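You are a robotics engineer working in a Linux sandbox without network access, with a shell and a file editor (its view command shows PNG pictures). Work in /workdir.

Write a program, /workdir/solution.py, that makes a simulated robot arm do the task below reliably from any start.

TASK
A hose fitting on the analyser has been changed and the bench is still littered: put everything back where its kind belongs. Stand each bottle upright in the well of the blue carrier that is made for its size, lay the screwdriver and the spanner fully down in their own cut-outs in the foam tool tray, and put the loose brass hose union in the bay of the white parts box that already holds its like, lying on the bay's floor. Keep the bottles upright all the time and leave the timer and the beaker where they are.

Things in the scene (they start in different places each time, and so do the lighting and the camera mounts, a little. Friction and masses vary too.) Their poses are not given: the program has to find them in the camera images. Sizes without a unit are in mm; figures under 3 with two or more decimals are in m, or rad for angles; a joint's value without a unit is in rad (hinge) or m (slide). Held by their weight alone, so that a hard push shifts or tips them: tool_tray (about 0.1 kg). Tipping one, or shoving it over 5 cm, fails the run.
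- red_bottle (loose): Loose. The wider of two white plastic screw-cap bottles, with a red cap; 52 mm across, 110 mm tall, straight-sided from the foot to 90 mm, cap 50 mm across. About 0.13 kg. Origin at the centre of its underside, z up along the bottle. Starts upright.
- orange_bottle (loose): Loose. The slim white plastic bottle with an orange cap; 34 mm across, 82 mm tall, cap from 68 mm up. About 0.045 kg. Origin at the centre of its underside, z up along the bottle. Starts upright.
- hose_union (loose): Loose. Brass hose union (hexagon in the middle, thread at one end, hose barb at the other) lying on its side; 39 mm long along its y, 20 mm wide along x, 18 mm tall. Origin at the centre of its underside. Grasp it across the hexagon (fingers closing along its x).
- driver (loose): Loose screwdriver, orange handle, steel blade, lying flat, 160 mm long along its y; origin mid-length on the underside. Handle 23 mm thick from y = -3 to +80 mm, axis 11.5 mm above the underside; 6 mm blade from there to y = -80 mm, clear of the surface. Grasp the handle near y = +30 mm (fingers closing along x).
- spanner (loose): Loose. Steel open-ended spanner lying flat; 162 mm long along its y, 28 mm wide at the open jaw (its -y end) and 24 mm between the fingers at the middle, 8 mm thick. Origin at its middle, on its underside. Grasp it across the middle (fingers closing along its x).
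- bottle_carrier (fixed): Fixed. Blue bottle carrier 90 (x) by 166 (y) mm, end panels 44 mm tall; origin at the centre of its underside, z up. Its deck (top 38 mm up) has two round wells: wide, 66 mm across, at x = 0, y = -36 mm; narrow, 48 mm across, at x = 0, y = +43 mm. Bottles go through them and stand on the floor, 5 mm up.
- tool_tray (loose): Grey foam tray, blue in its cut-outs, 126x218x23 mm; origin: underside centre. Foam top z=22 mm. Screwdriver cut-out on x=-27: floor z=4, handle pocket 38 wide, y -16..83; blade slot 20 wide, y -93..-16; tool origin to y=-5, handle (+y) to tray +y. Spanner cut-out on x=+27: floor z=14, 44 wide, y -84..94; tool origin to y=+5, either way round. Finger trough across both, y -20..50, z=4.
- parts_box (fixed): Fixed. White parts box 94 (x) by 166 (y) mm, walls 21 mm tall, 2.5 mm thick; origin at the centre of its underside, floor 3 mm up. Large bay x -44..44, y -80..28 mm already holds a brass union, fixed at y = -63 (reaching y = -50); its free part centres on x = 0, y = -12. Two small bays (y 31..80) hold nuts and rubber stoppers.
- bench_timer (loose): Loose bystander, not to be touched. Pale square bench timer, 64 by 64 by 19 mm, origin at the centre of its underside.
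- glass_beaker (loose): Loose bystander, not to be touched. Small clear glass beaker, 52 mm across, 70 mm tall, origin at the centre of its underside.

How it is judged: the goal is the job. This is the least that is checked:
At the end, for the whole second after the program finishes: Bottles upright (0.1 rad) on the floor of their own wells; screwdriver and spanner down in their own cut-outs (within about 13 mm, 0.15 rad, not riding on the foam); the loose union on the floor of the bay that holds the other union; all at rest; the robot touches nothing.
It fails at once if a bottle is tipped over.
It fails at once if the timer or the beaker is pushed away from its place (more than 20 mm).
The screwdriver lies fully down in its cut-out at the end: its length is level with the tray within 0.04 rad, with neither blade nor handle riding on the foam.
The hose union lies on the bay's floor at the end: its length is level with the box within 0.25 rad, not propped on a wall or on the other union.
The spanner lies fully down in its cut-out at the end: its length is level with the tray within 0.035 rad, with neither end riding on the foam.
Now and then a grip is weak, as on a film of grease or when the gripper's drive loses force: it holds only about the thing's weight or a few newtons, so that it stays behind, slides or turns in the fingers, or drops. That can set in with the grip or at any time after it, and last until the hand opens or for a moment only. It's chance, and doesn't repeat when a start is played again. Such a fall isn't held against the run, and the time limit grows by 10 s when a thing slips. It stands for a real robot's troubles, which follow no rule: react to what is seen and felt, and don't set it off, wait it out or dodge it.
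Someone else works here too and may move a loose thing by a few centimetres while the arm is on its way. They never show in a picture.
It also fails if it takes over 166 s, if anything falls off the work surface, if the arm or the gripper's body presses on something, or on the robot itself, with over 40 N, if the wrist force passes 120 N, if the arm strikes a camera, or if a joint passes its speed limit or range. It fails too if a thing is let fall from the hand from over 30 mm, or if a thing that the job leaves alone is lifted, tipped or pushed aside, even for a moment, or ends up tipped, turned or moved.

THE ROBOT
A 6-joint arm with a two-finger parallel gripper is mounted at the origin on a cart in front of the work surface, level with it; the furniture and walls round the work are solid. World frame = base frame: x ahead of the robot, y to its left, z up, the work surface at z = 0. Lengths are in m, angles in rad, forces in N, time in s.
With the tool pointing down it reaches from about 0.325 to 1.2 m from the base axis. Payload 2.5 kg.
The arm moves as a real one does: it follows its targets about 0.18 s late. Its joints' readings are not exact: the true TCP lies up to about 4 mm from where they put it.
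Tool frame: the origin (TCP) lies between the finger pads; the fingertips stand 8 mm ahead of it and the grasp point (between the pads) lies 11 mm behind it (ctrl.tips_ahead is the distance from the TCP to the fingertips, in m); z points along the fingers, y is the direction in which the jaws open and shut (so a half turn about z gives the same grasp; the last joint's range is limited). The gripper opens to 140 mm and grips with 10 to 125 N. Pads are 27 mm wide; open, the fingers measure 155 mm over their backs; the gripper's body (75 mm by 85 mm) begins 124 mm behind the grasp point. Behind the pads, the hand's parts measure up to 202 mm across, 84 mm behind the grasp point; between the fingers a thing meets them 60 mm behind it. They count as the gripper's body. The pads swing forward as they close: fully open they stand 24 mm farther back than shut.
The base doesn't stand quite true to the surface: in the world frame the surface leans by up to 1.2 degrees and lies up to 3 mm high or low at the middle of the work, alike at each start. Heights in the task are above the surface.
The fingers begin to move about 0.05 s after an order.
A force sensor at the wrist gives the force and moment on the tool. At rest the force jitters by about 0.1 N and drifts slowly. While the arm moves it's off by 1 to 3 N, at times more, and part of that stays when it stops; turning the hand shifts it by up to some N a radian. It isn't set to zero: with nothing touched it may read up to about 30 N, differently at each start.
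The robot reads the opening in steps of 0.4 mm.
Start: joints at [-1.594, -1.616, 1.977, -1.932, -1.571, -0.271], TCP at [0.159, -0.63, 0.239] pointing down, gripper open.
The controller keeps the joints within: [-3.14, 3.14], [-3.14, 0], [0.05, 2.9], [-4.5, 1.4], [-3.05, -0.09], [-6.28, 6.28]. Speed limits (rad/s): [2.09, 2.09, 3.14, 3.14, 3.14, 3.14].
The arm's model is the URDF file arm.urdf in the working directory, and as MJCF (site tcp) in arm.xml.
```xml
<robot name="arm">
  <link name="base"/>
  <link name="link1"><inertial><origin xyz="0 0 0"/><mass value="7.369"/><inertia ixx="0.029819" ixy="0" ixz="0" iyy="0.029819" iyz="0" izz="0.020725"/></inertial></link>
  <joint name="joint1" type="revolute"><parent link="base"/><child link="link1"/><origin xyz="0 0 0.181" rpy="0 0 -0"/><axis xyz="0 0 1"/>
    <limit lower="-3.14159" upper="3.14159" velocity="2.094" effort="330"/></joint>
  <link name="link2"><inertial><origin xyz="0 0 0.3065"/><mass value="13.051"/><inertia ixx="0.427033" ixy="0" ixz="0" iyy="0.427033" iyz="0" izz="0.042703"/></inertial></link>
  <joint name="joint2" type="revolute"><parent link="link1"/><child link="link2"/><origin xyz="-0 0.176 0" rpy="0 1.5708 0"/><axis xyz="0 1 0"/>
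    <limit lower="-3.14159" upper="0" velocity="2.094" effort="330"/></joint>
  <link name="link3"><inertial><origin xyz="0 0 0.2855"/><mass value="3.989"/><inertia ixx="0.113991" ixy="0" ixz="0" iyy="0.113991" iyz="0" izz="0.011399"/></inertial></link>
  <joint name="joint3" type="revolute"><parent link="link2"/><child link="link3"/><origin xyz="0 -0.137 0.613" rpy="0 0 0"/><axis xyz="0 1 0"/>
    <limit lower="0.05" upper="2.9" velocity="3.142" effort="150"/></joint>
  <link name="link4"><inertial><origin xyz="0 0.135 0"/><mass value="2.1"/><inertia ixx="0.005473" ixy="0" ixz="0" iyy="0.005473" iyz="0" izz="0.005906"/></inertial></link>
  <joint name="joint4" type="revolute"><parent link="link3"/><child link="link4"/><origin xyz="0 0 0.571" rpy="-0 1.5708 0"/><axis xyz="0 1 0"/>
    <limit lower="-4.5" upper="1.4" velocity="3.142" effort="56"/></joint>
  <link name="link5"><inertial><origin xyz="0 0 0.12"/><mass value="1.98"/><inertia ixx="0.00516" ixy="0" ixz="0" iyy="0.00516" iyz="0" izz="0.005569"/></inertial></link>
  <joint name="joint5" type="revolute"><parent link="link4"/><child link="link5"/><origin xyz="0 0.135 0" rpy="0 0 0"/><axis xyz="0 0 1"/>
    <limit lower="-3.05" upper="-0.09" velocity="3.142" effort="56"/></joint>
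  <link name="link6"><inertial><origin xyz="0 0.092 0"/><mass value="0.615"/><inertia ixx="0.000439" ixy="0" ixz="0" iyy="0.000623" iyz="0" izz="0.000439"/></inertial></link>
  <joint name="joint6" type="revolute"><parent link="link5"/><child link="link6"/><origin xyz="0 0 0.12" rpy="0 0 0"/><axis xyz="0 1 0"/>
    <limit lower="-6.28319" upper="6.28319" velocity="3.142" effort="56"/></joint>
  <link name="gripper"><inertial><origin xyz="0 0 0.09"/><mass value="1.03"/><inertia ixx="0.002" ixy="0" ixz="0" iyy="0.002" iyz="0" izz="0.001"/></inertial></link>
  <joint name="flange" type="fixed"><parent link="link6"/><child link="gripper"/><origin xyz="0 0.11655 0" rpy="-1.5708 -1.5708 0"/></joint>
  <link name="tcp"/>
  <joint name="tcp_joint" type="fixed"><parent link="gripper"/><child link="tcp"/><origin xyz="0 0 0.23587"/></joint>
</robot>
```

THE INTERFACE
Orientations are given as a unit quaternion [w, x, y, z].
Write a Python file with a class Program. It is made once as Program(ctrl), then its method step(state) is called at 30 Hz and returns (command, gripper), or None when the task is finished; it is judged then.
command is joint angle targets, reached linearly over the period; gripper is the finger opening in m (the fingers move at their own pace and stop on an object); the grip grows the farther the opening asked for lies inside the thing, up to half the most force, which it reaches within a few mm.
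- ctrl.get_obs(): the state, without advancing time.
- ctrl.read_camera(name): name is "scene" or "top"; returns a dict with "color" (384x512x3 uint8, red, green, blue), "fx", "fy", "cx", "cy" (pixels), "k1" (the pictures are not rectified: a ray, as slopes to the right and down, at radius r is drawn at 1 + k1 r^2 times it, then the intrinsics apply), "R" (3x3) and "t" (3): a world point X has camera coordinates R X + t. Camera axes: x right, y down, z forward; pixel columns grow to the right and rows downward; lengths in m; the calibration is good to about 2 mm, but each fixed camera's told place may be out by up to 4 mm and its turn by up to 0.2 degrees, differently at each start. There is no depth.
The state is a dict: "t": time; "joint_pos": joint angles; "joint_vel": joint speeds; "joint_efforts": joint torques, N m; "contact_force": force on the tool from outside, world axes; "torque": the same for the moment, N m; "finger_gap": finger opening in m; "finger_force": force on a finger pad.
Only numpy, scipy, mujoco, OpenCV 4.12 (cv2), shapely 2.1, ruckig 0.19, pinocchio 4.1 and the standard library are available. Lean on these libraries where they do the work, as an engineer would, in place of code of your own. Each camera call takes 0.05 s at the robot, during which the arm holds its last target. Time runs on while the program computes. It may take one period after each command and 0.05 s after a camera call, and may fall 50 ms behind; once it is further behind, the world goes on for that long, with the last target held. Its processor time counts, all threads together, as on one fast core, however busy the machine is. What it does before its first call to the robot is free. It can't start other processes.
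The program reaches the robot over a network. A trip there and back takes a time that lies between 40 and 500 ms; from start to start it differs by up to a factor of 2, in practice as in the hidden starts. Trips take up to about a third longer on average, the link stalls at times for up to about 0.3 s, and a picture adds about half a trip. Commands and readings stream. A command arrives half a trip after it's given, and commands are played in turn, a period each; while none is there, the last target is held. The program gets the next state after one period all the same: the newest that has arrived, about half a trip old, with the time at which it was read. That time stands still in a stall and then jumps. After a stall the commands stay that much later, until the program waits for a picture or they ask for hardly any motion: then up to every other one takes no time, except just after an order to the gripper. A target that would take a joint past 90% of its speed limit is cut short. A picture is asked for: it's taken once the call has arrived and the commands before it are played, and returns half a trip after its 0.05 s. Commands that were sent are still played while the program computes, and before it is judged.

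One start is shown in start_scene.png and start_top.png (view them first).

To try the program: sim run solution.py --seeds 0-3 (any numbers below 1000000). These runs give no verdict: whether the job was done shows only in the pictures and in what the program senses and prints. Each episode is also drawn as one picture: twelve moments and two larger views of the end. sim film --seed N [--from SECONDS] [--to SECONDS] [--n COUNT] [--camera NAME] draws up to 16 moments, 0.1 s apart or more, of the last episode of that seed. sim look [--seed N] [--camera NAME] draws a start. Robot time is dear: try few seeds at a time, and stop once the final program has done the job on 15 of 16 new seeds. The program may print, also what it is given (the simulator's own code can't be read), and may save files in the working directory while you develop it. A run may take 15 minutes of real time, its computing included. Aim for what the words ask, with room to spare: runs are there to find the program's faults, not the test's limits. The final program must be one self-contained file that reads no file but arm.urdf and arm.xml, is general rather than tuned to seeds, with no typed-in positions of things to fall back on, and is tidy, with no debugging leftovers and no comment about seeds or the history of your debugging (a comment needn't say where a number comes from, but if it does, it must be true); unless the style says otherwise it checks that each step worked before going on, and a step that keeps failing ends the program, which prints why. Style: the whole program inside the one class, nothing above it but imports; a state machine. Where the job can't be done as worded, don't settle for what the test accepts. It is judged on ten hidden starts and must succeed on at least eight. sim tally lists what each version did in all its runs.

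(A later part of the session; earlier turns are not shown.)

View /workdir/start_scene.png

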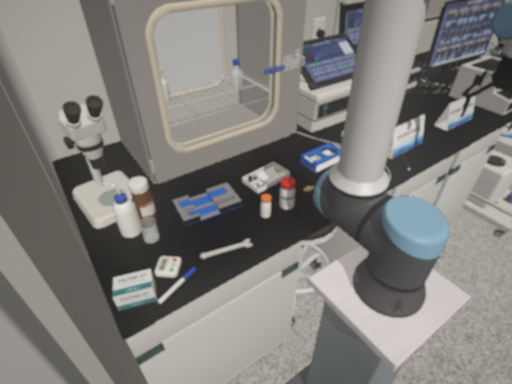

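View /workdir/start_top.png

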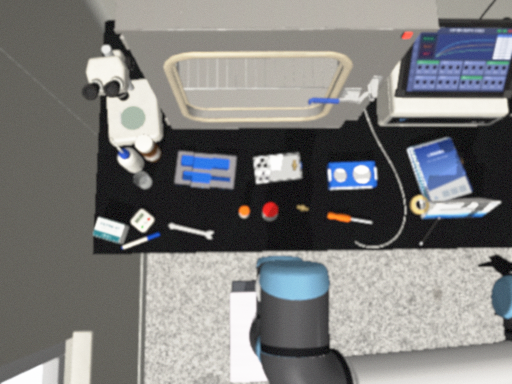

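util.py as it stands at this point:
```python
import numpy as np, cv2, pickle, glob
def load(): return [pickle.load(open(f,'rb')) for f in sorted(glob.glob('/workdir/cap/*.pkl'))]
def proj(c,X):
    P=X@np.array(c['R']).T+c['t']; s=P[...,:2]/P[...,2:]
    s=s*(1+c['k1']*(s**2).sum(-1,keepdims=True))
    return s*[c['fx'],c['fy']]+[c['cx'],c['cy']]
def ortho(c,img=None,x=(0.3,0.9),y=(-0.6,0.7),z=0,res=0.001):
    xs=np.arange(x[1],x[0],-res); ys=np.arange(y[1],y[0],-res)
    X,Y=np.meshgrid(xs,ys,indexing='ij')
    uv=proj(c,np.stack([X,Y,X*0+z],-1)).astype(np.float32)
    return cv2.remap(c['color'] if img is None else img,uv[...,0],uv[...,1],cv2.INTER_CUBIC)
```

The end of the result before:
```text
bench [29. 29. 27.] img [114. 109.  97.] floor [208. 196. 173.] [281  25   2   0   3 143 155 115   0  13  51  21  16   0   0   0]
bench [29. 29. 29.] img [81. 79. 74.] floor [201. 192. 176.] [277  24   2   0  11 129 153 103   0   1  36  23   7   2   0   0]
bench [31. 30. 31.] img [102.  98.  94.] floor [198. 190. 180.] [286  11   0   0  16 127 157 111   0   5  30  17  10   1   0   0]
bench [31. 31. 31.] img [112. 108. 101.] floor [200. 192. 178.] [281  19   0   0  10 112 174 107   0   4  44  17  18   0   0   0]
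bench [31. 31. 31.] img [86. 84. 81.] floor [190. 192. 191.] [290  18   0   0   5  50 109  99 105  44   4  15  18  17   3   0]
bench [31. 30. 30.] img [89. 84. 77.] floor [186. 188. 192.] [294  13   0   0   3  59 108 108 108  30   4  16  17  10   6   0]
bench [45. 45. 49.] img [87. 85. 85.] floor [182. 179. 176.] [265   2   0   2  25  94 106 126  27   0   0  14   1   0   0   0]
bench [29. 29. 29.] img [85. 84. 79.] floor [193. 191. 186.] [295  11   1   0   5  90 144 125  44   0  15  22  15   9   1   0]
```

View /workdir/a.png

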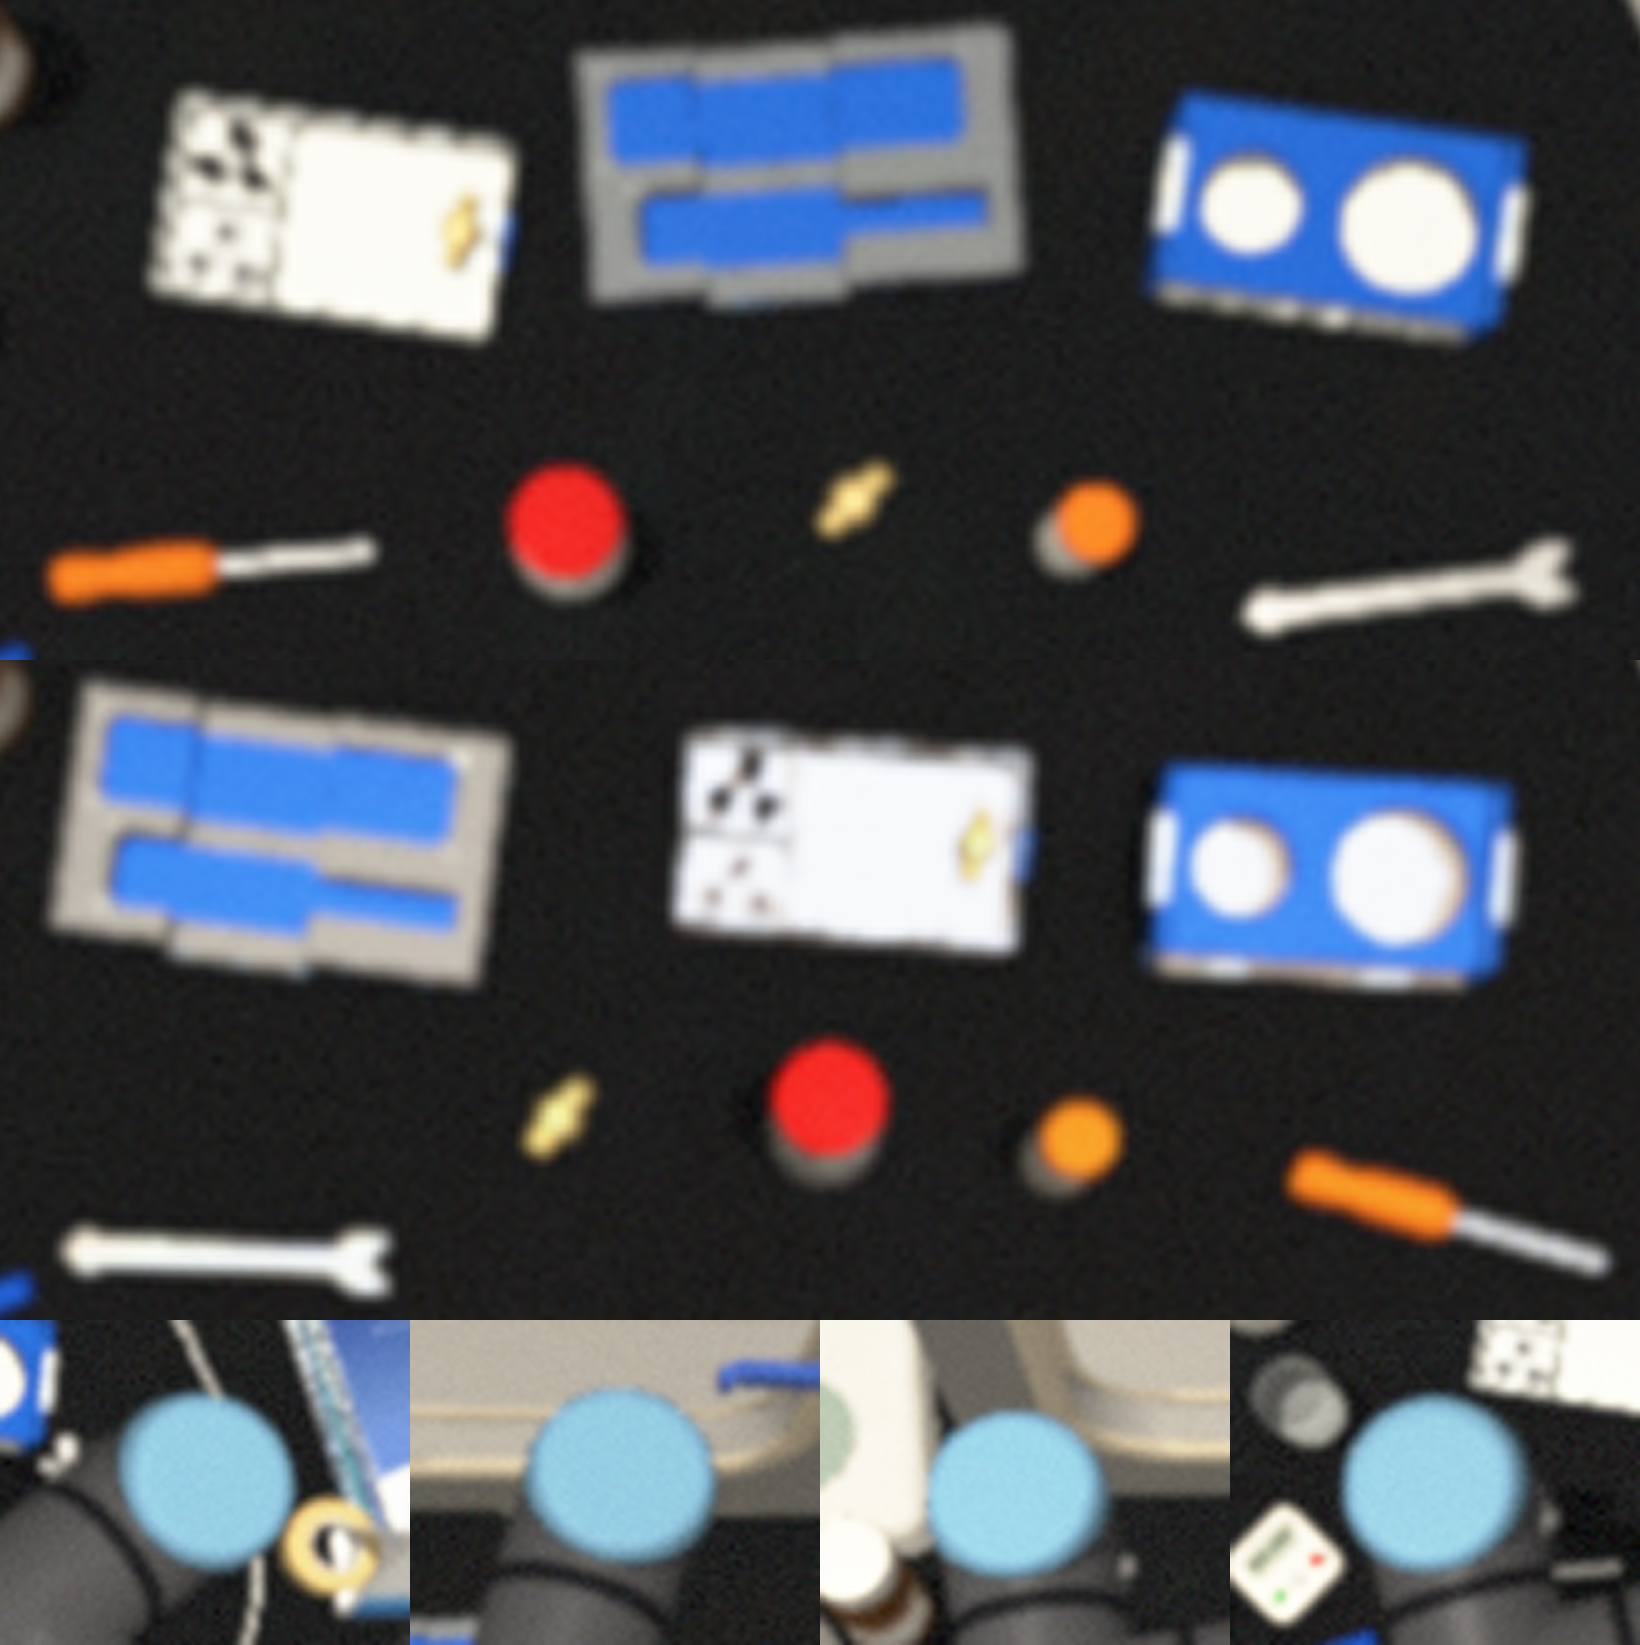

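```bash
cd /workdir; cat > vis.py <<'E'
from types import SimpleNamespace

import cv2
import numpy as np
import pinocchio as pin
import shapely
from scipy.optimize import least_squares
from shapely import affinity


class Vis:
    BENCH_SLOPE = (0.0018, -0.015)
    WORK_AREA = (0.30, -0.46, 0.72, 0.44)
    CELL = 0.003
    def __init__(self):
        cv2.setNumThreads(1)
        self.bench = pin.rpy.rpyToMatrix(self.BENCH_SLOPE[1], -self.BENCH_SLOPE[0], 0.0)
        self.models=self.build_models()
        self.empty=None

    @staticmethod
    def rect(x0, y0, x1, y1):
        return shapely.box(x0 / 1e3, y0 / 1e3, x1 / 1e3, y1 / 1e3)

    @staticmethod
    def disc(x, y, diameter):
        return shapely.Point(x / 1e3, y / 1e3).buffer(diameter / 2e3, 8)

    @staticmethod
    def placed(shape, pose):
        return affinity.translate(affinity.rotate(shape, pose[2], (0, 0), True), *pose[:2])

    @staticmethod
    def turn(yaw):
        return np.array([[np.cos(yaw), -np.sin(yaw)], [np.sin(yaw), np.cos(yaw)]])

    def build_models(self):
        rect, disc = self.rect, self.disc
        handle, blade = rect(-11.5, -3, 11.5, 80), rect(-3, -80, 3, -3)
        spanner = rect(-6, -60, 6, 70) | disc(0, 71, 20) | (disc(0, -68, 28) - rect(-6, -90, 6, -70))
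        union = rect(-6, -19.5, 6, 19.5) | rect(-10, -5, 10, 5)
        tray, trough = rect(-63, -109, 63, 109), rect(-63, -20, 63, 50)
        driver_cut = rect(-46, -16, -8, 83) | rect(-37, -93, -17, -16)
        spanner_cut = rect(5, -84, 49, 94)
        wide, narrow = disc(0, -36, 66), disc(0, 43, 48)
        carrier, box = rect(-45, -83, 45, 83), rect(-47, -83, 47, 83)
        M=lambda turns,**k:SimpleNamespace(turns=turns,looks=k)
        m=dict(
          red_bottle=M(1,red=[(disc(0,0,50),.102)]),
          orange_bottle=M(1,orange=[(disc(0,0,35),.076)]),
          hose_union=M(24,brass=[(union,.009)]),
          driver=M(60,orange=[(handle,.0115)],pale=[(blade,.0115)]),
          spanner=M(72,pale=[(spanner,.006)]),
          bottle_carrier=M(36,blue=[(carrier-wide-narrow-rect(-23,77,23,83)-rect(-23,-83,23,-77),.038)]),
          tool_tray=M(48,blue=[(driver_cut-trough,.013),(spanner_cut-trough,.018),((driver_cut|spanner_cut)&trough,.004)],
                      solid=[(tray-trough,.022),(trough,.004)]),
          parts_box=M(36,pale=[(box,.015)],brass=[(self.placed(union,(0,-.063,np.pi/2)),.012)]),
          wrist=M(1,sky=[(disc(0,0,88),0)]))
        for v in m.values(): self.prepare(v)
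        return m

    def prepare(self, model):
        """Add blurred maps (1 mm a cell) of a model's patches and of the band around them."""
        shapes = {f: shapely.union_all([s for s, _ in patches]) for f, patches in model.looks.items()}
        model.reach = np.abs(shapely.total_bounds(list(shapes.values()))).max() * 1.2 + 0.015
        n = int(model.reach * 1e3)
        x, y = np.mgrid[-n:n + 1, -n:n + 1] / 1e3
        draw = lambda shape: shapely.intersects_xy(shape.buffer(0), x, y).astype(np.float32)
        model.maps = {f: [(cv2.GaussianBlur(draw(s), (0, 0), 3.0), z) for s, z in patches] for f, patches in model.looks.items()}
        model.near = {f: s.buffer(0.012) for f, s in shapes.items()}
        model.kernels = {}
        for f, s in shapes.items():
            inside, band = draw(s), draw(model.near[f] - s.buffer(0.003))
            k=cv2.blur(inside / inside.sum() - band / band.sum(), (3, 3))*9
            step=round(self.CELL*1e3)
            model.kernels[f]=[cv2.warpAffine(k,cv2.getRotationMatrix2D((n,n),360*i/model.turns,1),k.shape)[n%step::step,n%step::step].copy() for i in range(model.turns)]

    def view(self, camera, colour):
        R = np.asarray(camera["R"]) @ self.bench
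        t = np.asarray(camera["t"])
        K = np.array([[camera["fx"], 0, camera["cx"]], [0, camera["fy"], camera["cy"]], [0, 0, 1]])
        v=SimpleNamespace(R=R,t=t,K=K,k1=camera['k1'],eye=-R.T@t,colour=colour)
        rows,cols=colour.shape[:2]
        px=np.mgrid[:cols,:rows].T.reshape(-1,1,2).astype(float)
        rays=np.c_[cv2.undistortPoints(px,K,np.array([v.k1,0,0,0]))[:,0],np.ones(rows*cols)]@R
        v.slopes=(rays[:,:2]/rays[:,2:]).reshape(rows,cols,2)
        v.clear=np.ones((rows,cols),bool)
        v.features=self.features(colour)
        return v
    def project(self,v,X):
        P=X@v.R.T+v.t; s=P[...,:2]/P[...,2:]
        return s*(1+v.k1*(s**2).sum(-1,keepdims=True))*v.K[[0,1],[0,1]]+v.K[:2,2]

    def features(self, colour):
        hue, saturation, _ = cv2.split(cv2.cvtColor(colour, cv2.COLOR_RGB2HSV))
        r, g, b = cv2.split(colour ** 2.2)
        ramp = lambda a, lo, hi: np.clip((a - lo) / (hi - lo), 0, 1)
        lowest = np.minimum(np.minimum(r, g), b)
        pale=lowest-(0 if self.empty is None else self.empty)
        return dict(red=ramp(r - g, 0.02, 0.35) * ramp(np.abs((hue + 180) % 360 - 180), 14, 8),
                    orange=ramp(r - g, 0.02, 0.3) * ramp(hue, 8, 14) * ramp(hue, 46, 40) * ramp(saturation, 0.35, 0.55),
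                    brass=ramp(g - b, 0.03, 0.2) * ramp(hue, 30, 36) * ramp(saturation, 0.1, 0.2)*ramp(saturation, 0.75, 0.65),
                    blue=ramp(b - r, 0.04, 0.35) * ramp(hue, 200, 208),
                    sky=ramp(g - r, 0.06, 0.3) * ramp(hue, 212, 206),
                    pale=ramp(pale, 0.04, 0.35), solid=ramp(np.maximum(r, b), 0.05, 0.15))

    def search(self, v, model, base=0.0):
        x0,y0,x1,y1=self.WORK_AREA
        x,y=np.mgrid[x0:x1:self.CELL,y0:y1:self.CELL]
        score=0
        for f,k in model.kernels.items():
            z=base+model.looks[f][0][1]
            px=self.project(v,np.dstack([x,y,np.full_like(x,z)])).astype(np.float32)
            plan=cv2.remap(v.features[f]*v.clear,px,None,cv2.INTER_LINEAR)
            score=score+np.array([cv2.filter2D(plan,-1,a,borderType=cv2.BORDER_CONSTANT) for a in k])/len(model.kernels)
        i,r,c=np.unravel_index(score.argmax(),score.shape)
        return np.array([x[r,c],y[r,c],2*np.pi*i/model.turns]),score.max()

    def refine(self, v, model, pose, base=0.0):
        parts=[];seen=[]
        for f,maps in model.maps.items():
            z=base+maps[0][1]
            u,w=self.project(v,np.array([*pose[:2],z])).astype(int)
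            win=np.s_[max(w-50,0):w+50,max(u-50,0):u+50]
            xy=v.eye[:2]+v.slopes[win]*(z-v.eye[2])
            near=shapely.contains_xy(self.placed(model.near[f],pose),xy[...,0],xy[...,1])
            use=near&v.clear[win]
            seen.append(use.sum()/near.sum())
            parts.append((v.features[f][win][use],[(m,v.eye[:2]+v.slopes[win][use]*(base+h-v.eye[2])) for m,h in maps]))
        from scipy.ndimage import map_coordinates
        def misfit(p):
            out=[]
            for values,layers in parts:
                drawn=sum(map_coordinates(m,((xy-p[:2])@self.turn(p[2])*1e3+len(m)//2).T,order=1) for m,xy in layers)
                out.append(values-np.minimum(1.5*drawn,1)*p[3])
            return np.concatenate(out)
        r=least_squares(misfit,[*pose,1.],x_scale=[.001,.001,.02,.1],jac=lambda p:np.array([(misfit(p+d)-misfit(p-d))/(2*d.sum()) for d in np.diag([3e-4,3e-4,4e-3,.01])]).T,max_nfev=12,ftol=1e-4)
        values=np.concatenate([p[0] for p in parts])
        return r.x[:3],np.corrcoef(values,values-r.fun)[0,1],min(seen),r.x[3]
E
cat > t4.py <<'E'
from util import *
from vis import Vis
import time
V=Vis(); ims=[]
for d in load():
    v=V.view(d['top'][0],d['top'][0]['color'].astype(np.float32)/255)
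    v2=V.view(d['top'][1],d['top'][1]['color'].astype(np.float32)/255)
    im=cv2.resize(d['top'][0]['color'],None,fx=4,fy=4,interpolation=cv2.INTER_CUBIC)
    for n,m in V.models.items():
        if n=='wrist': continue
        t=time.time();p,s=V.search(v,m);t1=time.time();q,c,seen,g=V.refine(v,m,p);t2=time.time()
        q2=V.refine(v2,m,q)[0]
        print(f'{n:15s}',q.round(4),'s %.2f c %.2f g %.2f'%(s,c,g),((q-p)*1e3).round(1),((q2-q)*1e3).round(1),'%.3f %.3f'%(t1-t,t2-t1))
        import shapely
        for f,ps in m.looks.items():
            for sh,z in ps:
                for ring in shapely.get_rings(shapely.get_parts(V.placed(sh,q))):
                    xy=shapely.get_coordinates(ring); px=V.project(v,np.c_[xy,np.full(len(xy),z)])
                    cv2.polylines(im,[((px*4+1.5)*16).astype(np.int32)],True,(0,255,0),1,cv2.LINE_AA,4)
    ims.append(im[4*135:4*250,4*150:4*400])
cv2.imwrite('a.png',np.vstack([np.hstack(ims[i:i+2]) for i in range(0,8,2)])[...,::-1])
E
python3 t4.py
```

View /workdir/a.png

```text
red_bottle      [ 0.4339 -0.0046 -0.0414] s 0.92 c 0.97 g 1.05 [ -1.1  -0.6 -41.4] [ 0.   0.  36.5] 0.006 0.013
orange_bottle   [0.4367 0.1205 0.2341] s 0.91 c 0.97 g 1.07 [ -1.3  -1.5 234.1] [-4.000e-01 -0.000e+00  4.019e+02] 0.005 0.004
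hose_union      [0.5764 0.2298 1.45  ] s 0.92 c 0.97 g 1.05 [   0.4   -0.2 -120.8] [-0.1  0.   4.9] 0.063 0.003
driver          [ 0.3827 -0.293   0.2816] s 0.83 c 0.98 g 1.01 [  1.7  -1.  -32.6] [ 0.  -0.  -0.4] 0.286 0.007
spanner         [0.3842 0.2817 0.1674] s 0.89 c 0.99 g 1.00 [ 0.2  0.7 -7.2] [ 0. -0. -0.] 0.163 0.004
bottle_carrier  [0.5852 0.0018 0.1326] s 0.87 c 0.97 g 1.00 [  0.2  -0.2 -41.9] [0.  0.  0.2] 0.077 0.006
tool_tray       [ 0.5724 -0.2822 -0.0315] s 0.90 c 0.93 g 0.95 [  2.4   0.8 -31.5] [0.  0.1 0.1] 0.226 0.038
parts_box       [0.5717 0.2929 0.0162] s 0.87 c 0.94 g 0.96 [-1.3 -0.1 16.2] [-0.  -0.  -0.2] 0.162 0.006
red_bottle      [ 0.4435 -0.0025  0.3567] s 0.91 c 0.97 g 1.05 [ -0.5  -1.5 356.7] [-1.000e-01 -1.000e-01  1.502e+02] 0.005 0.004
orange_bottle   [ 0.4335 -0.1095 -0.2779] s 0.92 c 0.97 g 1.06 [  -1.5   -0.5 -277.9] [  -0.5    0.5 -233.7] 0.005 0.004
hose_union      [ 0.5694 -0.3202  1.3327] s 0.85 c 0.96 g 0.95 [-0.6 -1.2 23.7] [-0.1 -0.   6.7] 0.059 0.004
driver          [0.3881 0.3035 6.0452] s 0.84 c 0.97 g 0.99 [  1.1   1.5 -28.5] [ 0.  0. -0.] 0.272 0.007
spanner         [ 0.3765 -0.2599  0.2066] s 0.83 c 0.99 g 0.99 [ 1.5 -0.9 32.1] [0.  0.  0.4] 0.158 0.005
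bottle_carrier  [0.5712 0.2555 6.1605] s 0.82 c 0.97 g 0.99 [ 1.2  1.5 51.8] [-0.   0.  -0.5] 0.077 0.006
tool_tray       [0.6012 0.0118 6.15  ] s 0.90 c 0.94 g 0.95 [ 1.2  0.8 -2.3] [ 0.   0.1 -0.4] 0.226 0.024
parts_box       [ 0.5711 -0.2559 -0.0979] s 0.78 c 0.94 g 0.96 [  1.1   0.1 -97.9] [-0.  -0.1  0.4] 0.165 0.009
red_bottle      [ 0.4335  0.1341 -0.0798] s 0.91 c 0.96 g 1.05 [ -1.5   0.1 -79.8] [ 0.   0.1 44.2] 0.006 0.006
orange_bottle   [ 0.4435 -0.1371 -0.0033] s 0.93 c 0.97 g 1.07 [-0.5 -1.1 -3.3] [0.00e+00 1.00e-01 1.25e+02] 0.006 0.004
hose_union      [0.4413 0.0041 1.4382] s 0.84 c 0.99 g 0.94 [   0.3   -0.9 -132.6] [ 0.  -0.   6.3] 0.062 0.005
driver          [ 0.3802 -0.3039  0.1259] s 0.86 c 0.97 g 1.01 [-0.8  0.1 21.2] [ 0.  -0.1  0.1] 0.298 0.006
spanner         [0.3834 0.298  0.2598] s 0.90 c 0.97 g 1.07 [-0.6  2.  -2. ] [-0.   0.  -0.2] 0.165 0.004
bottle_carrier  [ 0.582  -0.0066  0.0228] s 0.88 c 0.96 g 0.98 [-0.   0.4 22.8] [0.  0.  0.1] 0.083 0.005
tool_tray       [ 0.582  -0.2874  6.1836] s 0.88 c 0.97 g 0.97 [-0.  -1.4 31.3] [ 0.   0.  -0.2] 0.240 0.029
parts_box       [0.5612 0.2468 0.0205] s 0.79 c 0.95 g 0.99 [-2.8 -1.2 20.5] [-0.  -0.   0.1] 0.164 0.012
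red_bottle      [ 0.4166  0.1358 -0.3319] s 0.91 c 0.96 g 1.06 [  -0.4   -1.2 -331.9] [ 0.  -0.  43.7] 0.005 0.004
orange_bottle   [ 0.4203 -0.1187 -0.0252] s 0.94 c 0.97 g 1.05 [  0.3  -0.7 -25.2] [  0.2   0.7 -62.9] 0.004 0.004
hose_union      [ 0.441  -0.0074  0.7756] s 0.87 c 0.98 g 0.96 [-0.  -0.4 -9.8] [-0.1  0.1 -0. ] 0.058 0.004
driver          [0.4082 0.3159 0.0853] s 0.86 c 0.97 g 1.00 [  0.2   1.9 -19.5] [ 0.  -0.  -0.3] 0.288 0.006
spanner         [ 0.3944 -0.2862  0.131 ] s 0.82 c 0.98 g 1.01 [ 1.4 -0.2 43.8] [ 0. -0.  0.] 0.163 0.005
bottle_carrier  [ 0.5773 -0.2427  6.1345] s 0.85 c 0.97 g 1.00 [ 1.3  1.3 25.8] [ 0. -0. -0.] 0.077 0.006
tool_tray       [0.6065 0.02   0.0685] s 0.86 c 0.94 g 0.96 [  0.5   0.  -62.4] [0. 0. 0.] 0.220 0.032
parts_box       [0.5818 0.2527 6.1367] s 0.79 c 0.95 g 0.99 [-3.2  1.7 28.1] [-0.  -0.  -0.1] 0.159 0.009
red_bottle      [0.4313 0.1456 0.1787] s 0.91 c 0.96 g 1.06 [ -0.7  -0.4 178.7] [-1.000e-01  1.000e-01 -1.214e+02] 0.005 0.004
orange_bottle   [ 0.4382 -0.1182  0.0689] s 0.94 c 0.98 g 1.05 [ 0.2 -0.2 68.9] [ -0.3  -0.2 -16.6] 0.005 0.004
hose_union      [ 0.4444 -0.0115  0.5019] s 0.89 c 0.99 g 1.01 [  0.4  -1.5 -21.7] [-0.  -0.   0.2] 0.059 0.003
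driver          [ 0.3797 -0.2705  6.1147] s 0.83 c 0.98 g 1.03 [-1.3  0.5 41. ] [0. 0. 0.] 0.265 0.006
spanner         [0.3807 0.3116 0.0474] s 0.86 c 0.97 g 1.07 [ -0.3   0.6 -39.9] [ 0.  -0.   0.1] 0.165 0.005
bottle_carrier  [0.5828 0.2648 6.1535] s 0.83 c 0.96 g 1.03 [ 0.8 -1.2 44.8] [0.  0.  0.4] 0.079 0.006
tool_tray       [ 5.9160e-01 -5.7000e-03  6.1836e+00] s 0.88 c 0.96 g 0.98 [ 0.6 -1.7 31.3] [-0.  -0.  -0.2] 0.236 0.027
parts_box       [ 0.5784 -0.2606 -0.0117] s 0.76 c 0.95 g 0.98 [ -0.6  -1.6 -11.7] [-0.  -0.   0.3] 0.168 0.009
red_bottle      [0.436  0.0103 0.4058] s 0.90 c 0.96 g 1.06 [  1.   -0.7 405.8] [  0.    0.  824.5] 0.006 0.004
orange_bottle   [ 0.4214 -0.1109  0.0461] s 0.91 c 0.99 g 1.05 [ 1.4  1.1 46.1] [-4.00e-01  1.00e-01 -1.38e+02] 0.005 0.004
hose_union      [0.4425 0.1413 0.9253] s 0.86 c 0.99 g 1.00 [  -1.5    1.3 -121.9] [ 0.1 -0.  -1.2] 0.063 0.004
driver          [ 0.3913 -0.3033  5.9916] s 0.84 c 0.97 g 1.02 [-1.7 -2.3 22.6] [-0.  -0.   0.3] 0.275 0.006
spanner         [0.3732 0.3072 6.2413] s 0.83 c 0.97 g 1.07 [ 1.2 -0.8 45.4] [ 0.  -0.1 -0.1] 0.162 0.005
bottle_carrier  [ 0.5584 -0.2391 -0.0672] s 0.78 c 0.96 g 1.03 [  0.4  -1.1 -67.2] [-0.   0.  -0.1] 0.082 0.008
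tool_tray       [0.5823 0.2792 6.1446] s 0.92 c 0.97 g 0.98 [ 0.3 -1.8 -7.7] [ 0. -0.  0.] 0.215 0.027
parts_box       [ 0.579  -0.0056 -0.0806] s 0.70 c 0.95 g 0.98 [  0.   -1.6 -80.6] [0.  0.  0.2] 0.155 0.009
red_bottle      [ 0.4243 -0.1244 -0.1255] s 0.90 c 0.97 g 1.06 [   1.3   -0.4 -125.5] [ 0.1  0.1 45.7] 0.005 0.006
orange_bottle   [ 0.4401  0.1351 -0.1192] s 0.93 c 0.99 g 1.02 [  -0.9    1.1 -119.2] [0.000e+00 5.000e-01 6.049e+02] 0.005 0.005
hose_union      [ 0.4489 -0.0039  0.605 ] s 0.84 c 0.98 g 0.94 [-1.1  0.1 81.4] [ 0. -0. -1.] 0.059 0.003
driver          [ 0.3798 -0.286   0.0535] s 0.78 c 0.98 g 0.99 [-1.2  0.  53.5] [-0.   0.1  0.2] 0.272 0.006
spanner         [ 0.4005  0.2685 -0.0224] s 0.85 c 0.97 g 1.06 [ -1.5  -0.5 -22.4] [ 0.   0.1 -0.5] 0.140 0.004
bottle_carrier  [ 0.5821 -0.285  -0.037 ] s 0.84 c 0.96 g 1.03 [  0.1   1.  -37. ] [-0.   0.   0.3] 0.069 0.005
tool_tray       [ 0.5764  0.2555 -0.0489] s 0.84 c 0.97 g 0.99 [  0.4   1.5 -48.9] [0.  0.  0.2] 0.198 0.023
parts_box       [0.6106 0.0054 0.1101] s 0.75 c 0.96 g 0.98 [  1.6   0.4 -64.4] [ 0.   0.1 -0.6] 0.136 0.007
red_bottle      [ 0.4195 -0.1199  0.0642] s 0.91 c 0.97 g 1.06 [-0.5  1.1 64.2] [ -0.1   0.1 -56.9] 0.005 0.004
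orange_bottle   [0.4297 0.1255 0.1666] s 0.93 c 0.98 g 1.06 [  0.7   0.5 166.6] [  -0.3    0.6 -181.1] 0.004 0.005
hose_union      [0.4489 0.0061 2.5353] s 0.84 c 0.98 g 0.95 [ -1.1  -1.9 -82.7] [ 0.   0.  -0.3] 0.055 0.005
driver          [ 0.3879 -0.2916  0.009 ] s 0.84 c 0.97 g 1.00 [0.9 0.4 9. ] [-0.   0.   0.1] 0.244 0.007
spanner         [0.3851 0.3101 6.1013] s 0.89 c 0.98 g 1.06 [ 1.1  2.1 -7.3] [ 0.  -0.   0.1] 0.143 0.004
bottle_carrier  [ 0.586  -0.2648 -0.0846] s 0.76 c 0.96 g 1.03 [  1.    0.2 -84.6] [0.  0.  0.3] 0.074 0.006
tool_tray       [0.5909 0.02   0.0977] s 0.89 c 0.96 g 0.98 [ -0.1  -0.  -33.2] [-0.   0.   0.2] 0.207 0.026
parts_box       [ 0.5801  0.2856 -0.0586] s 0.74 c 0.94 g 0.98 [  1.1  -1.4 -58.6] [ 0.  0. -0.] 0.144 0.010
```

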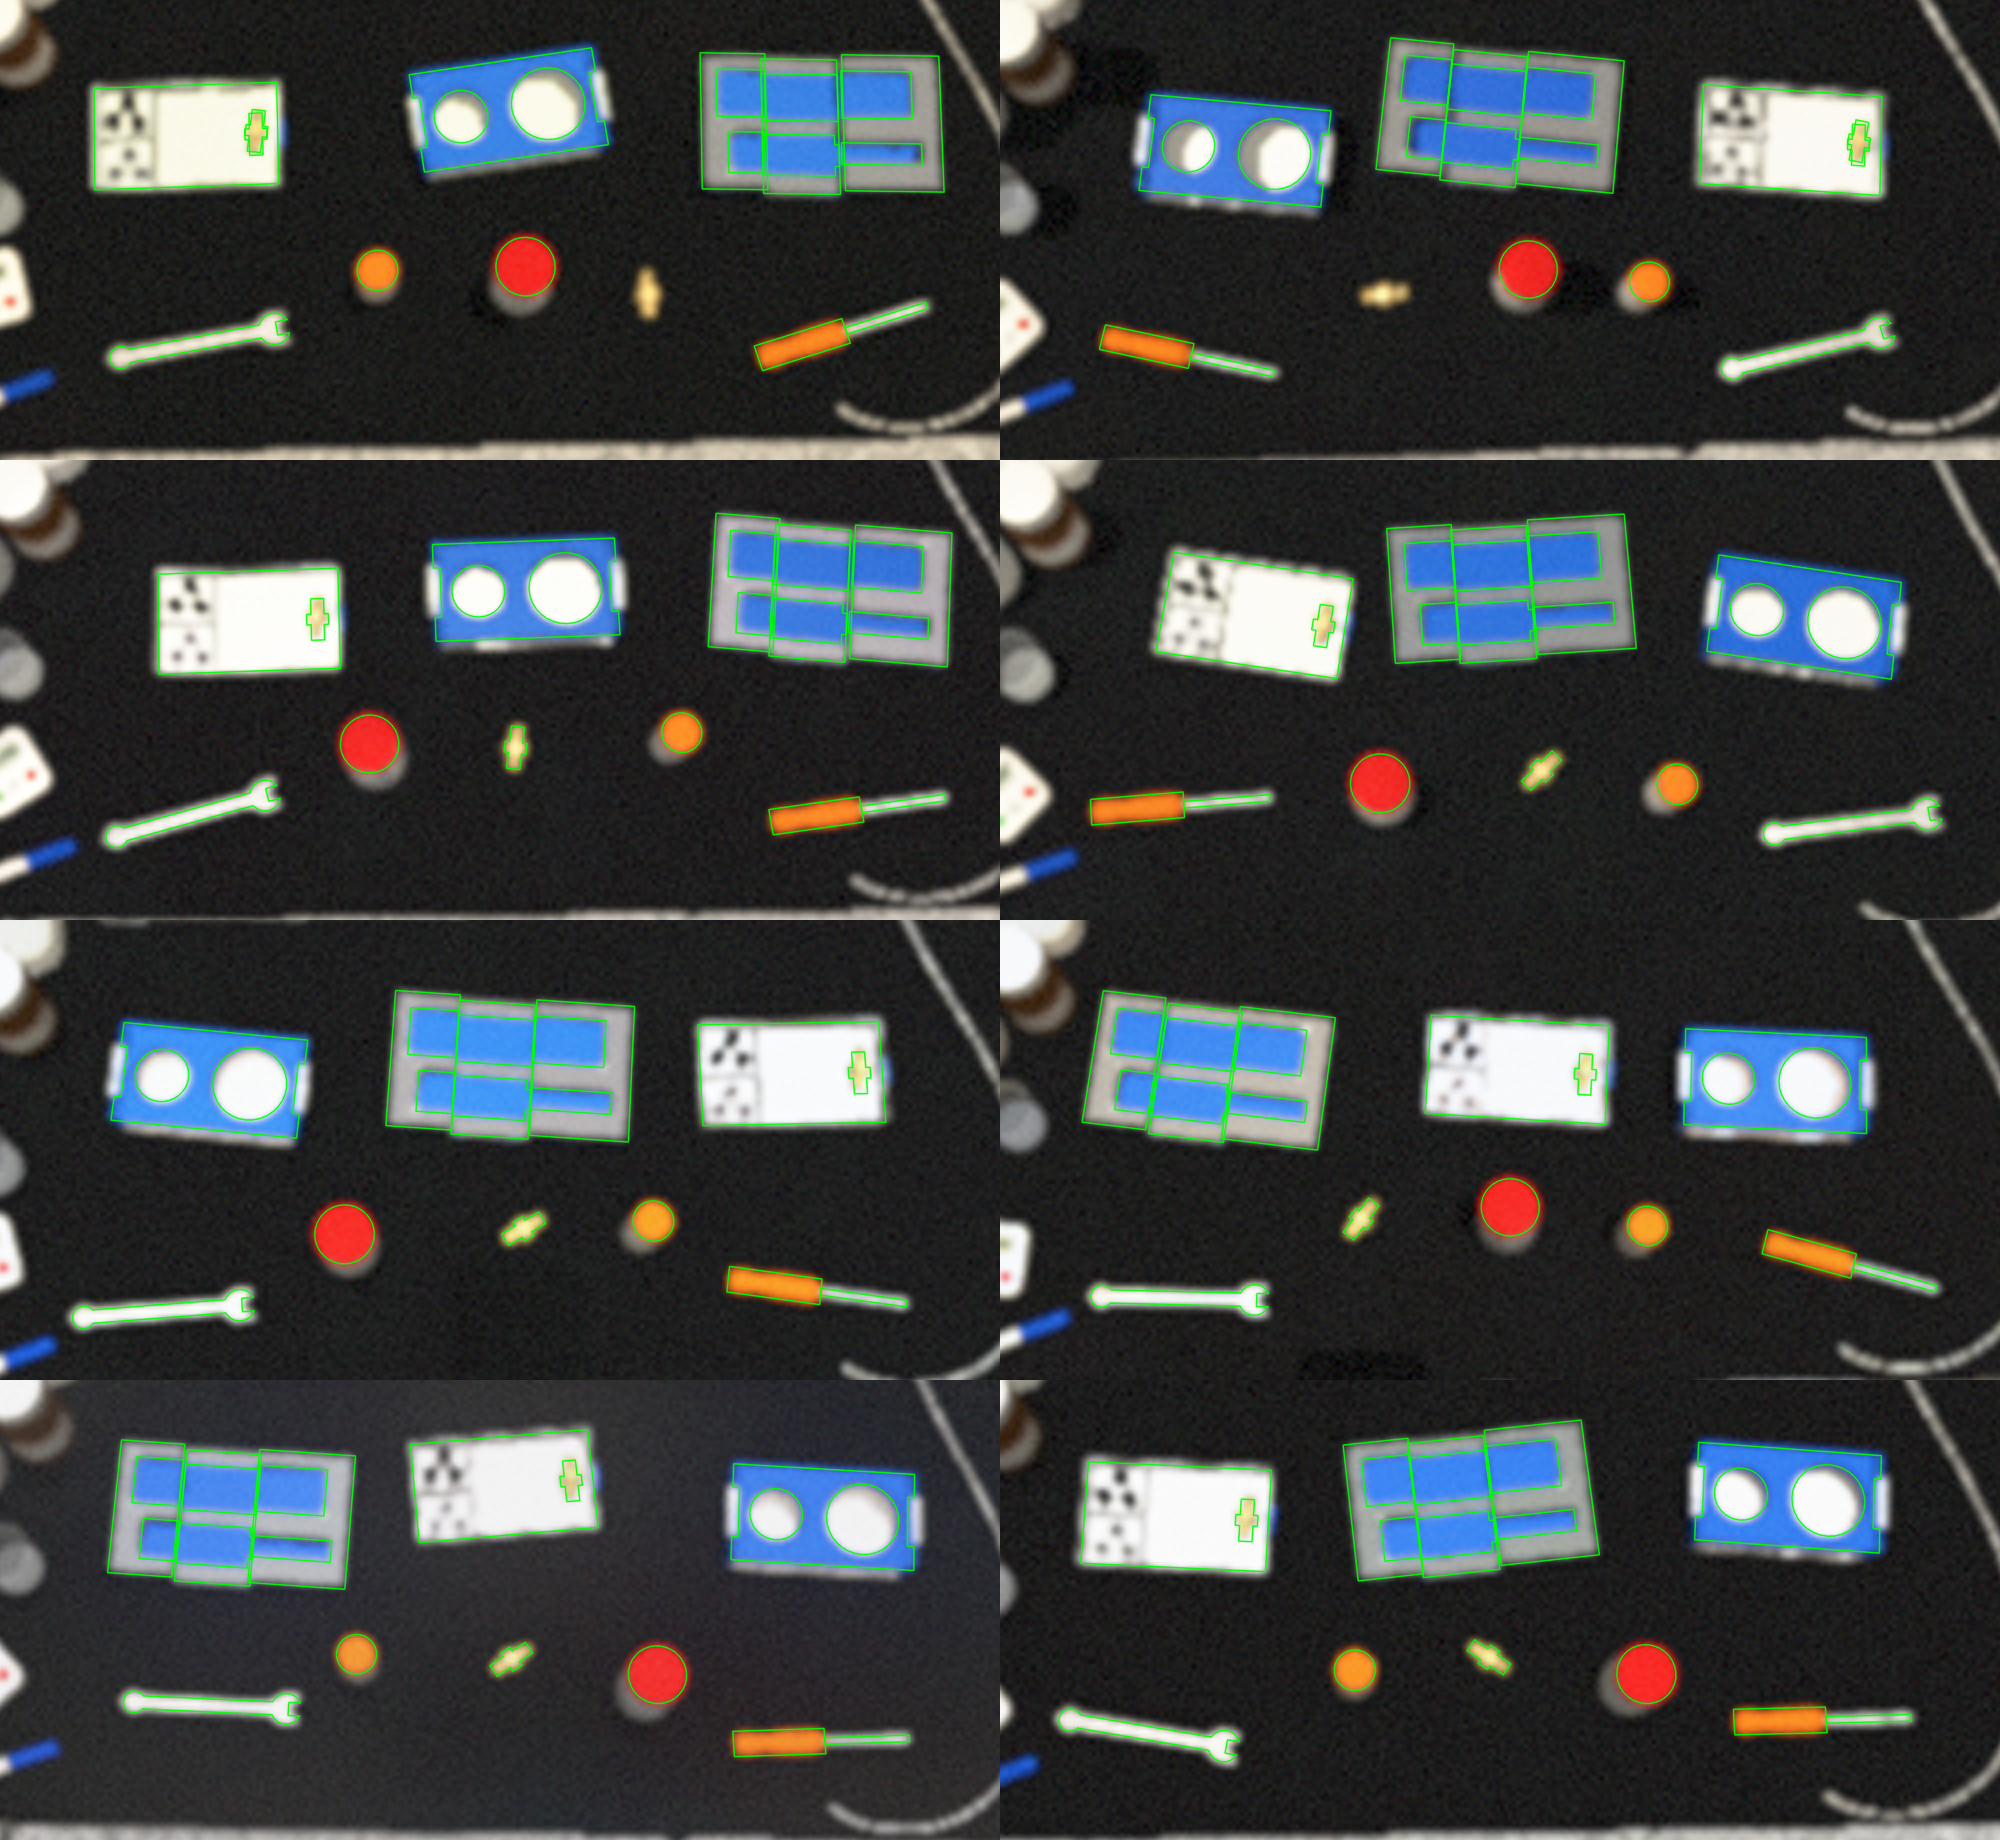

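```bash
cd /workdir; cat > exp2.py <<'E'
import sys,time; sys.path.insert(0,'/workdir')
exec(open('/workdir/exp1.py').read().replace('class Program','class Base'))
class Program(Base):
    def run(s):
        yield from s.move([.45,-.25,.2],s.R(),1.6)
        for p in [(.57,-.25,.15),(.5,0,.15),(.57,.25,.15),(.42,.2,.15)]:
            yield from s.move(p,s.R(),1.2)
            yield from s.pic()
        pickle.dump(s.pics,open('/workdir/cap2/%d.pkl'%time.time_ns(),'wb'))
E
mkdir -p cap2; sim run exp2.py --seeds 8-15 | grep -v '^  '
cat > t5.py <<'E'
from util import *
from vis import Vis
import pinocchio as pin
from scipy.optimize import least_squares
V=Vis(); m=pin.buildModelFromUrdf('arm.urdf'); dd=m.createData()
S=[pickle.load(open(f,'rb')) for f in sorted(glob.glob('cap2/*'))]
rows=[]
for si,P in enumerate(S):
  for p in P:
    pin.framesForwardKinematics(m,dd,p['q']); T=dd.oMf[m.getFrameId('tcp')]; L=dd.oMi[5].copy()
    c=V.bench.T@(T.translation+[0,0,.405])
    v=V.view(p['top'],p['top']['color'].astype(np.float32)/255)
    q=np.r_[c[:2],0]
    for k in range(2): q,cc,_,g=V.refine(v,V.models['wrist'],q,c[2])
    print(si,T.translation.round(2),((q[:2]-c[:2])*1e3).round(1),round(cc,2),round(g,2))
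    rows.append((si,v,q,c[2],L,dd.oMi[6].translation.copy()))
def res(x):
    out=[]
    for si,v,q,z,L,o in rows:
        c=V.bench.T@(o+L.rotation@x[:3]); r=np.r_[q[:2],z]-v.eye
        e=(v.eye+r*(c[2]-v.eye[2])/r[2]-c)[:2]
        out.append(e)
    out=np.array(out).reshape(len(S),-1,2); mu=out.mean(1,keepdims=True)
    return np.r_[(out-mu).ravel()/.0005,mu.ravel()/.003]
r=least_squares(res,[0,-.05,0]); print(r.x,np.sqrt(np.diag(np.linalg.inv(r.jac.T@r.jac)))); print(L.rotation.round(2)); n=len(S)
print((r.fun[:-2*n].reshape(n,-1)*.5).round(1)); print((r.fun[-2*n:].reshape(n,2)*3).round(1))
E
python3 t5.py
```

```text
seed 8: ran (10.22 s)
seed 9: ran (10.56 s)
seed 10: ran (10.22 s)
seed 11: ran (10.45 s)
seed 12: ran (10.2 s)
seed 13: ran (10.33 s)
seed 14: ran (10.23 s)
seed 15: ran (10.23 s)
seed 8 drawn, picture: /workdir/pics/film_18_8.png
seed 9 drawn, picture: /workdir/pics/film_18_9.png
seed 10 drawn, picture: /workdir/pics/film_18_10.png
seed 11 drawn, picture: /workdir/pics/film_18_11.png
seed 12 drawn, picture: /workdir/pics/film_18_12.png
seed 13 drawn, picture: /workdir/pics/film_18_13.png
seed 14 drawn, picture: /workdir/pics/film_18_14.png
seed 15 drawn, picture: /workdir/pics/film_18_15.png
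8 run
0 [ 0.57 -0.25  0.15] [-6.5  5.4] 0.86 0.8
0 [ 0.5  -0.    0.15] [-5.3  1.8] 0.89 0.77
0 [0.57 0.25 0.15] [-5.9 -2.1] 0.88 0.74
0 [0.42 0.2  0.15] [-4.5 -1.1] 0.88 0.72
1 [ 0.57 -0.25  0.15] [-0.6  5.8] 0.87 0.84
1 [ 0.5  -0.    0.15] [0.7 2.7] 0.9 0.87
1 [0.57 0.25 0.15] [ 0.1 -0.5] 0.89 0.86
1 [0.42 0.2  0.15] [1.1 0.7] 0.91 0.88
2 [ 0.57 -0.25  0.15] [-6.7  3.7] 0.89 0.86
2 [ 0.5  -0.    0.15] [-5.2  0.4] 0.91 0.88
2 [0.57 0.25 0.15] [-5.8 -2.5] 0.9 0.88
2 [0.42 0.2  0.15] [-4.7 -1.7] 0.92 0.9
3 [ 0.57 -0.25  0.15] [-9.2  6.3] 0.86 0.82
3 [ 0.5  -0.    0.15] [-8.5  2.5] 0.88 0.84
3 [0.57 0.25 0.15] [-9.8 -1.4] 0.84 0.81
3 [0.42 0.2  0.15] [-7.9 -0.6] 0.87 0.83
4 [ 0.57 -0.25  0.15] [-6.6  5.5] 0.87 0.84
4 [ 0.5  -0.    0.15] [-5.2  2.7] 0.9 0.87
4 [0.57 0.25 0.15] [-5.5 -0.6] 0.89 0.86
4 [0.42 0.2  0.15] [-4.3  0.3] 0.91 0.88
5 [ 0.57 -0.25  0.15] [-7.   9.4] 0.86 0.81
5 [ 0.5  -0.    0.15] [-6.8  5.8] 0.9 0.85
5 [0.57 0.25 0.15] [-8.5  2.9] 0.89 0.84
5 [0.42 0.2  0.15] [-6.9  3.3] 0.89 0.82
6 [ 0.57 -0.25  0.15] [-4.3  4.3] 0.88 0.84
6 [ 0.5  -0.    0.15] [-3.2  1.3] 0.9 0.86
6 [0.57 0.25 0.15] [-3.7 -1.6] 0.89 0.84
6 [0.42 0.2  0.15] [-2.6 -0.8] 0.9 0.86
7 [ 0.57 -0.25  0.15] [-5.5  6.3] 0.88 0.86
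7 [ 0.5  -0.    0.15] [-4.9  3. ] 0.92 0.89
7 [0.57 0.25 0.15] [-6.2 -0.2] 0.91 0.89
7 [0.42 0.2  0.15] [-4.8  0.3] 0.93 0.9
[ 0.00024544 -0.04183342 -0.00124998] [0.00036735 0.00114368 0.00067225]
[[ 0.06  0.    1.  ]
 [-1.   -0.    0.06]
 [ 0.   -1.    0.  ]]
[[-0.5  0.7  0.1  0.1  0.3 -0.6  0.1 -0.2]
 [-0.4 -0.2  0.2 -0.2  0.4 -0.1 -0.2  0.5]
 [-0.6 -0.1  0.3 -0.3  0.4  0.1 -0.1  0.3]
 [ 0.2  0.7  0.2  0.  -0.3 -0.4 -0.1 -0.3]
 [-0.8 -0.3  0.1  0.   0.5 -0.   0.1  0.3]
 [ 0.8  0.2  0.4 -0.3 -0.6  0.2 -0.6 -0.1]
 [-0.3 -0.4  0.1 -0.2  0.4  0.2 -0.2  0.4]
 [ 0.3  0.   0.3 -0.1 -0.2  0.1 -0.5 -0. ]]
[[-1.2  0.2]
 [ 5.   1.5]
 [-1.  -0.9]
 [-4.3  1. ]
 [-0.9  1.3]
 [-2.7  4.7]
 [ 0.9  0.2]
 [-0.7  1.8]]
```

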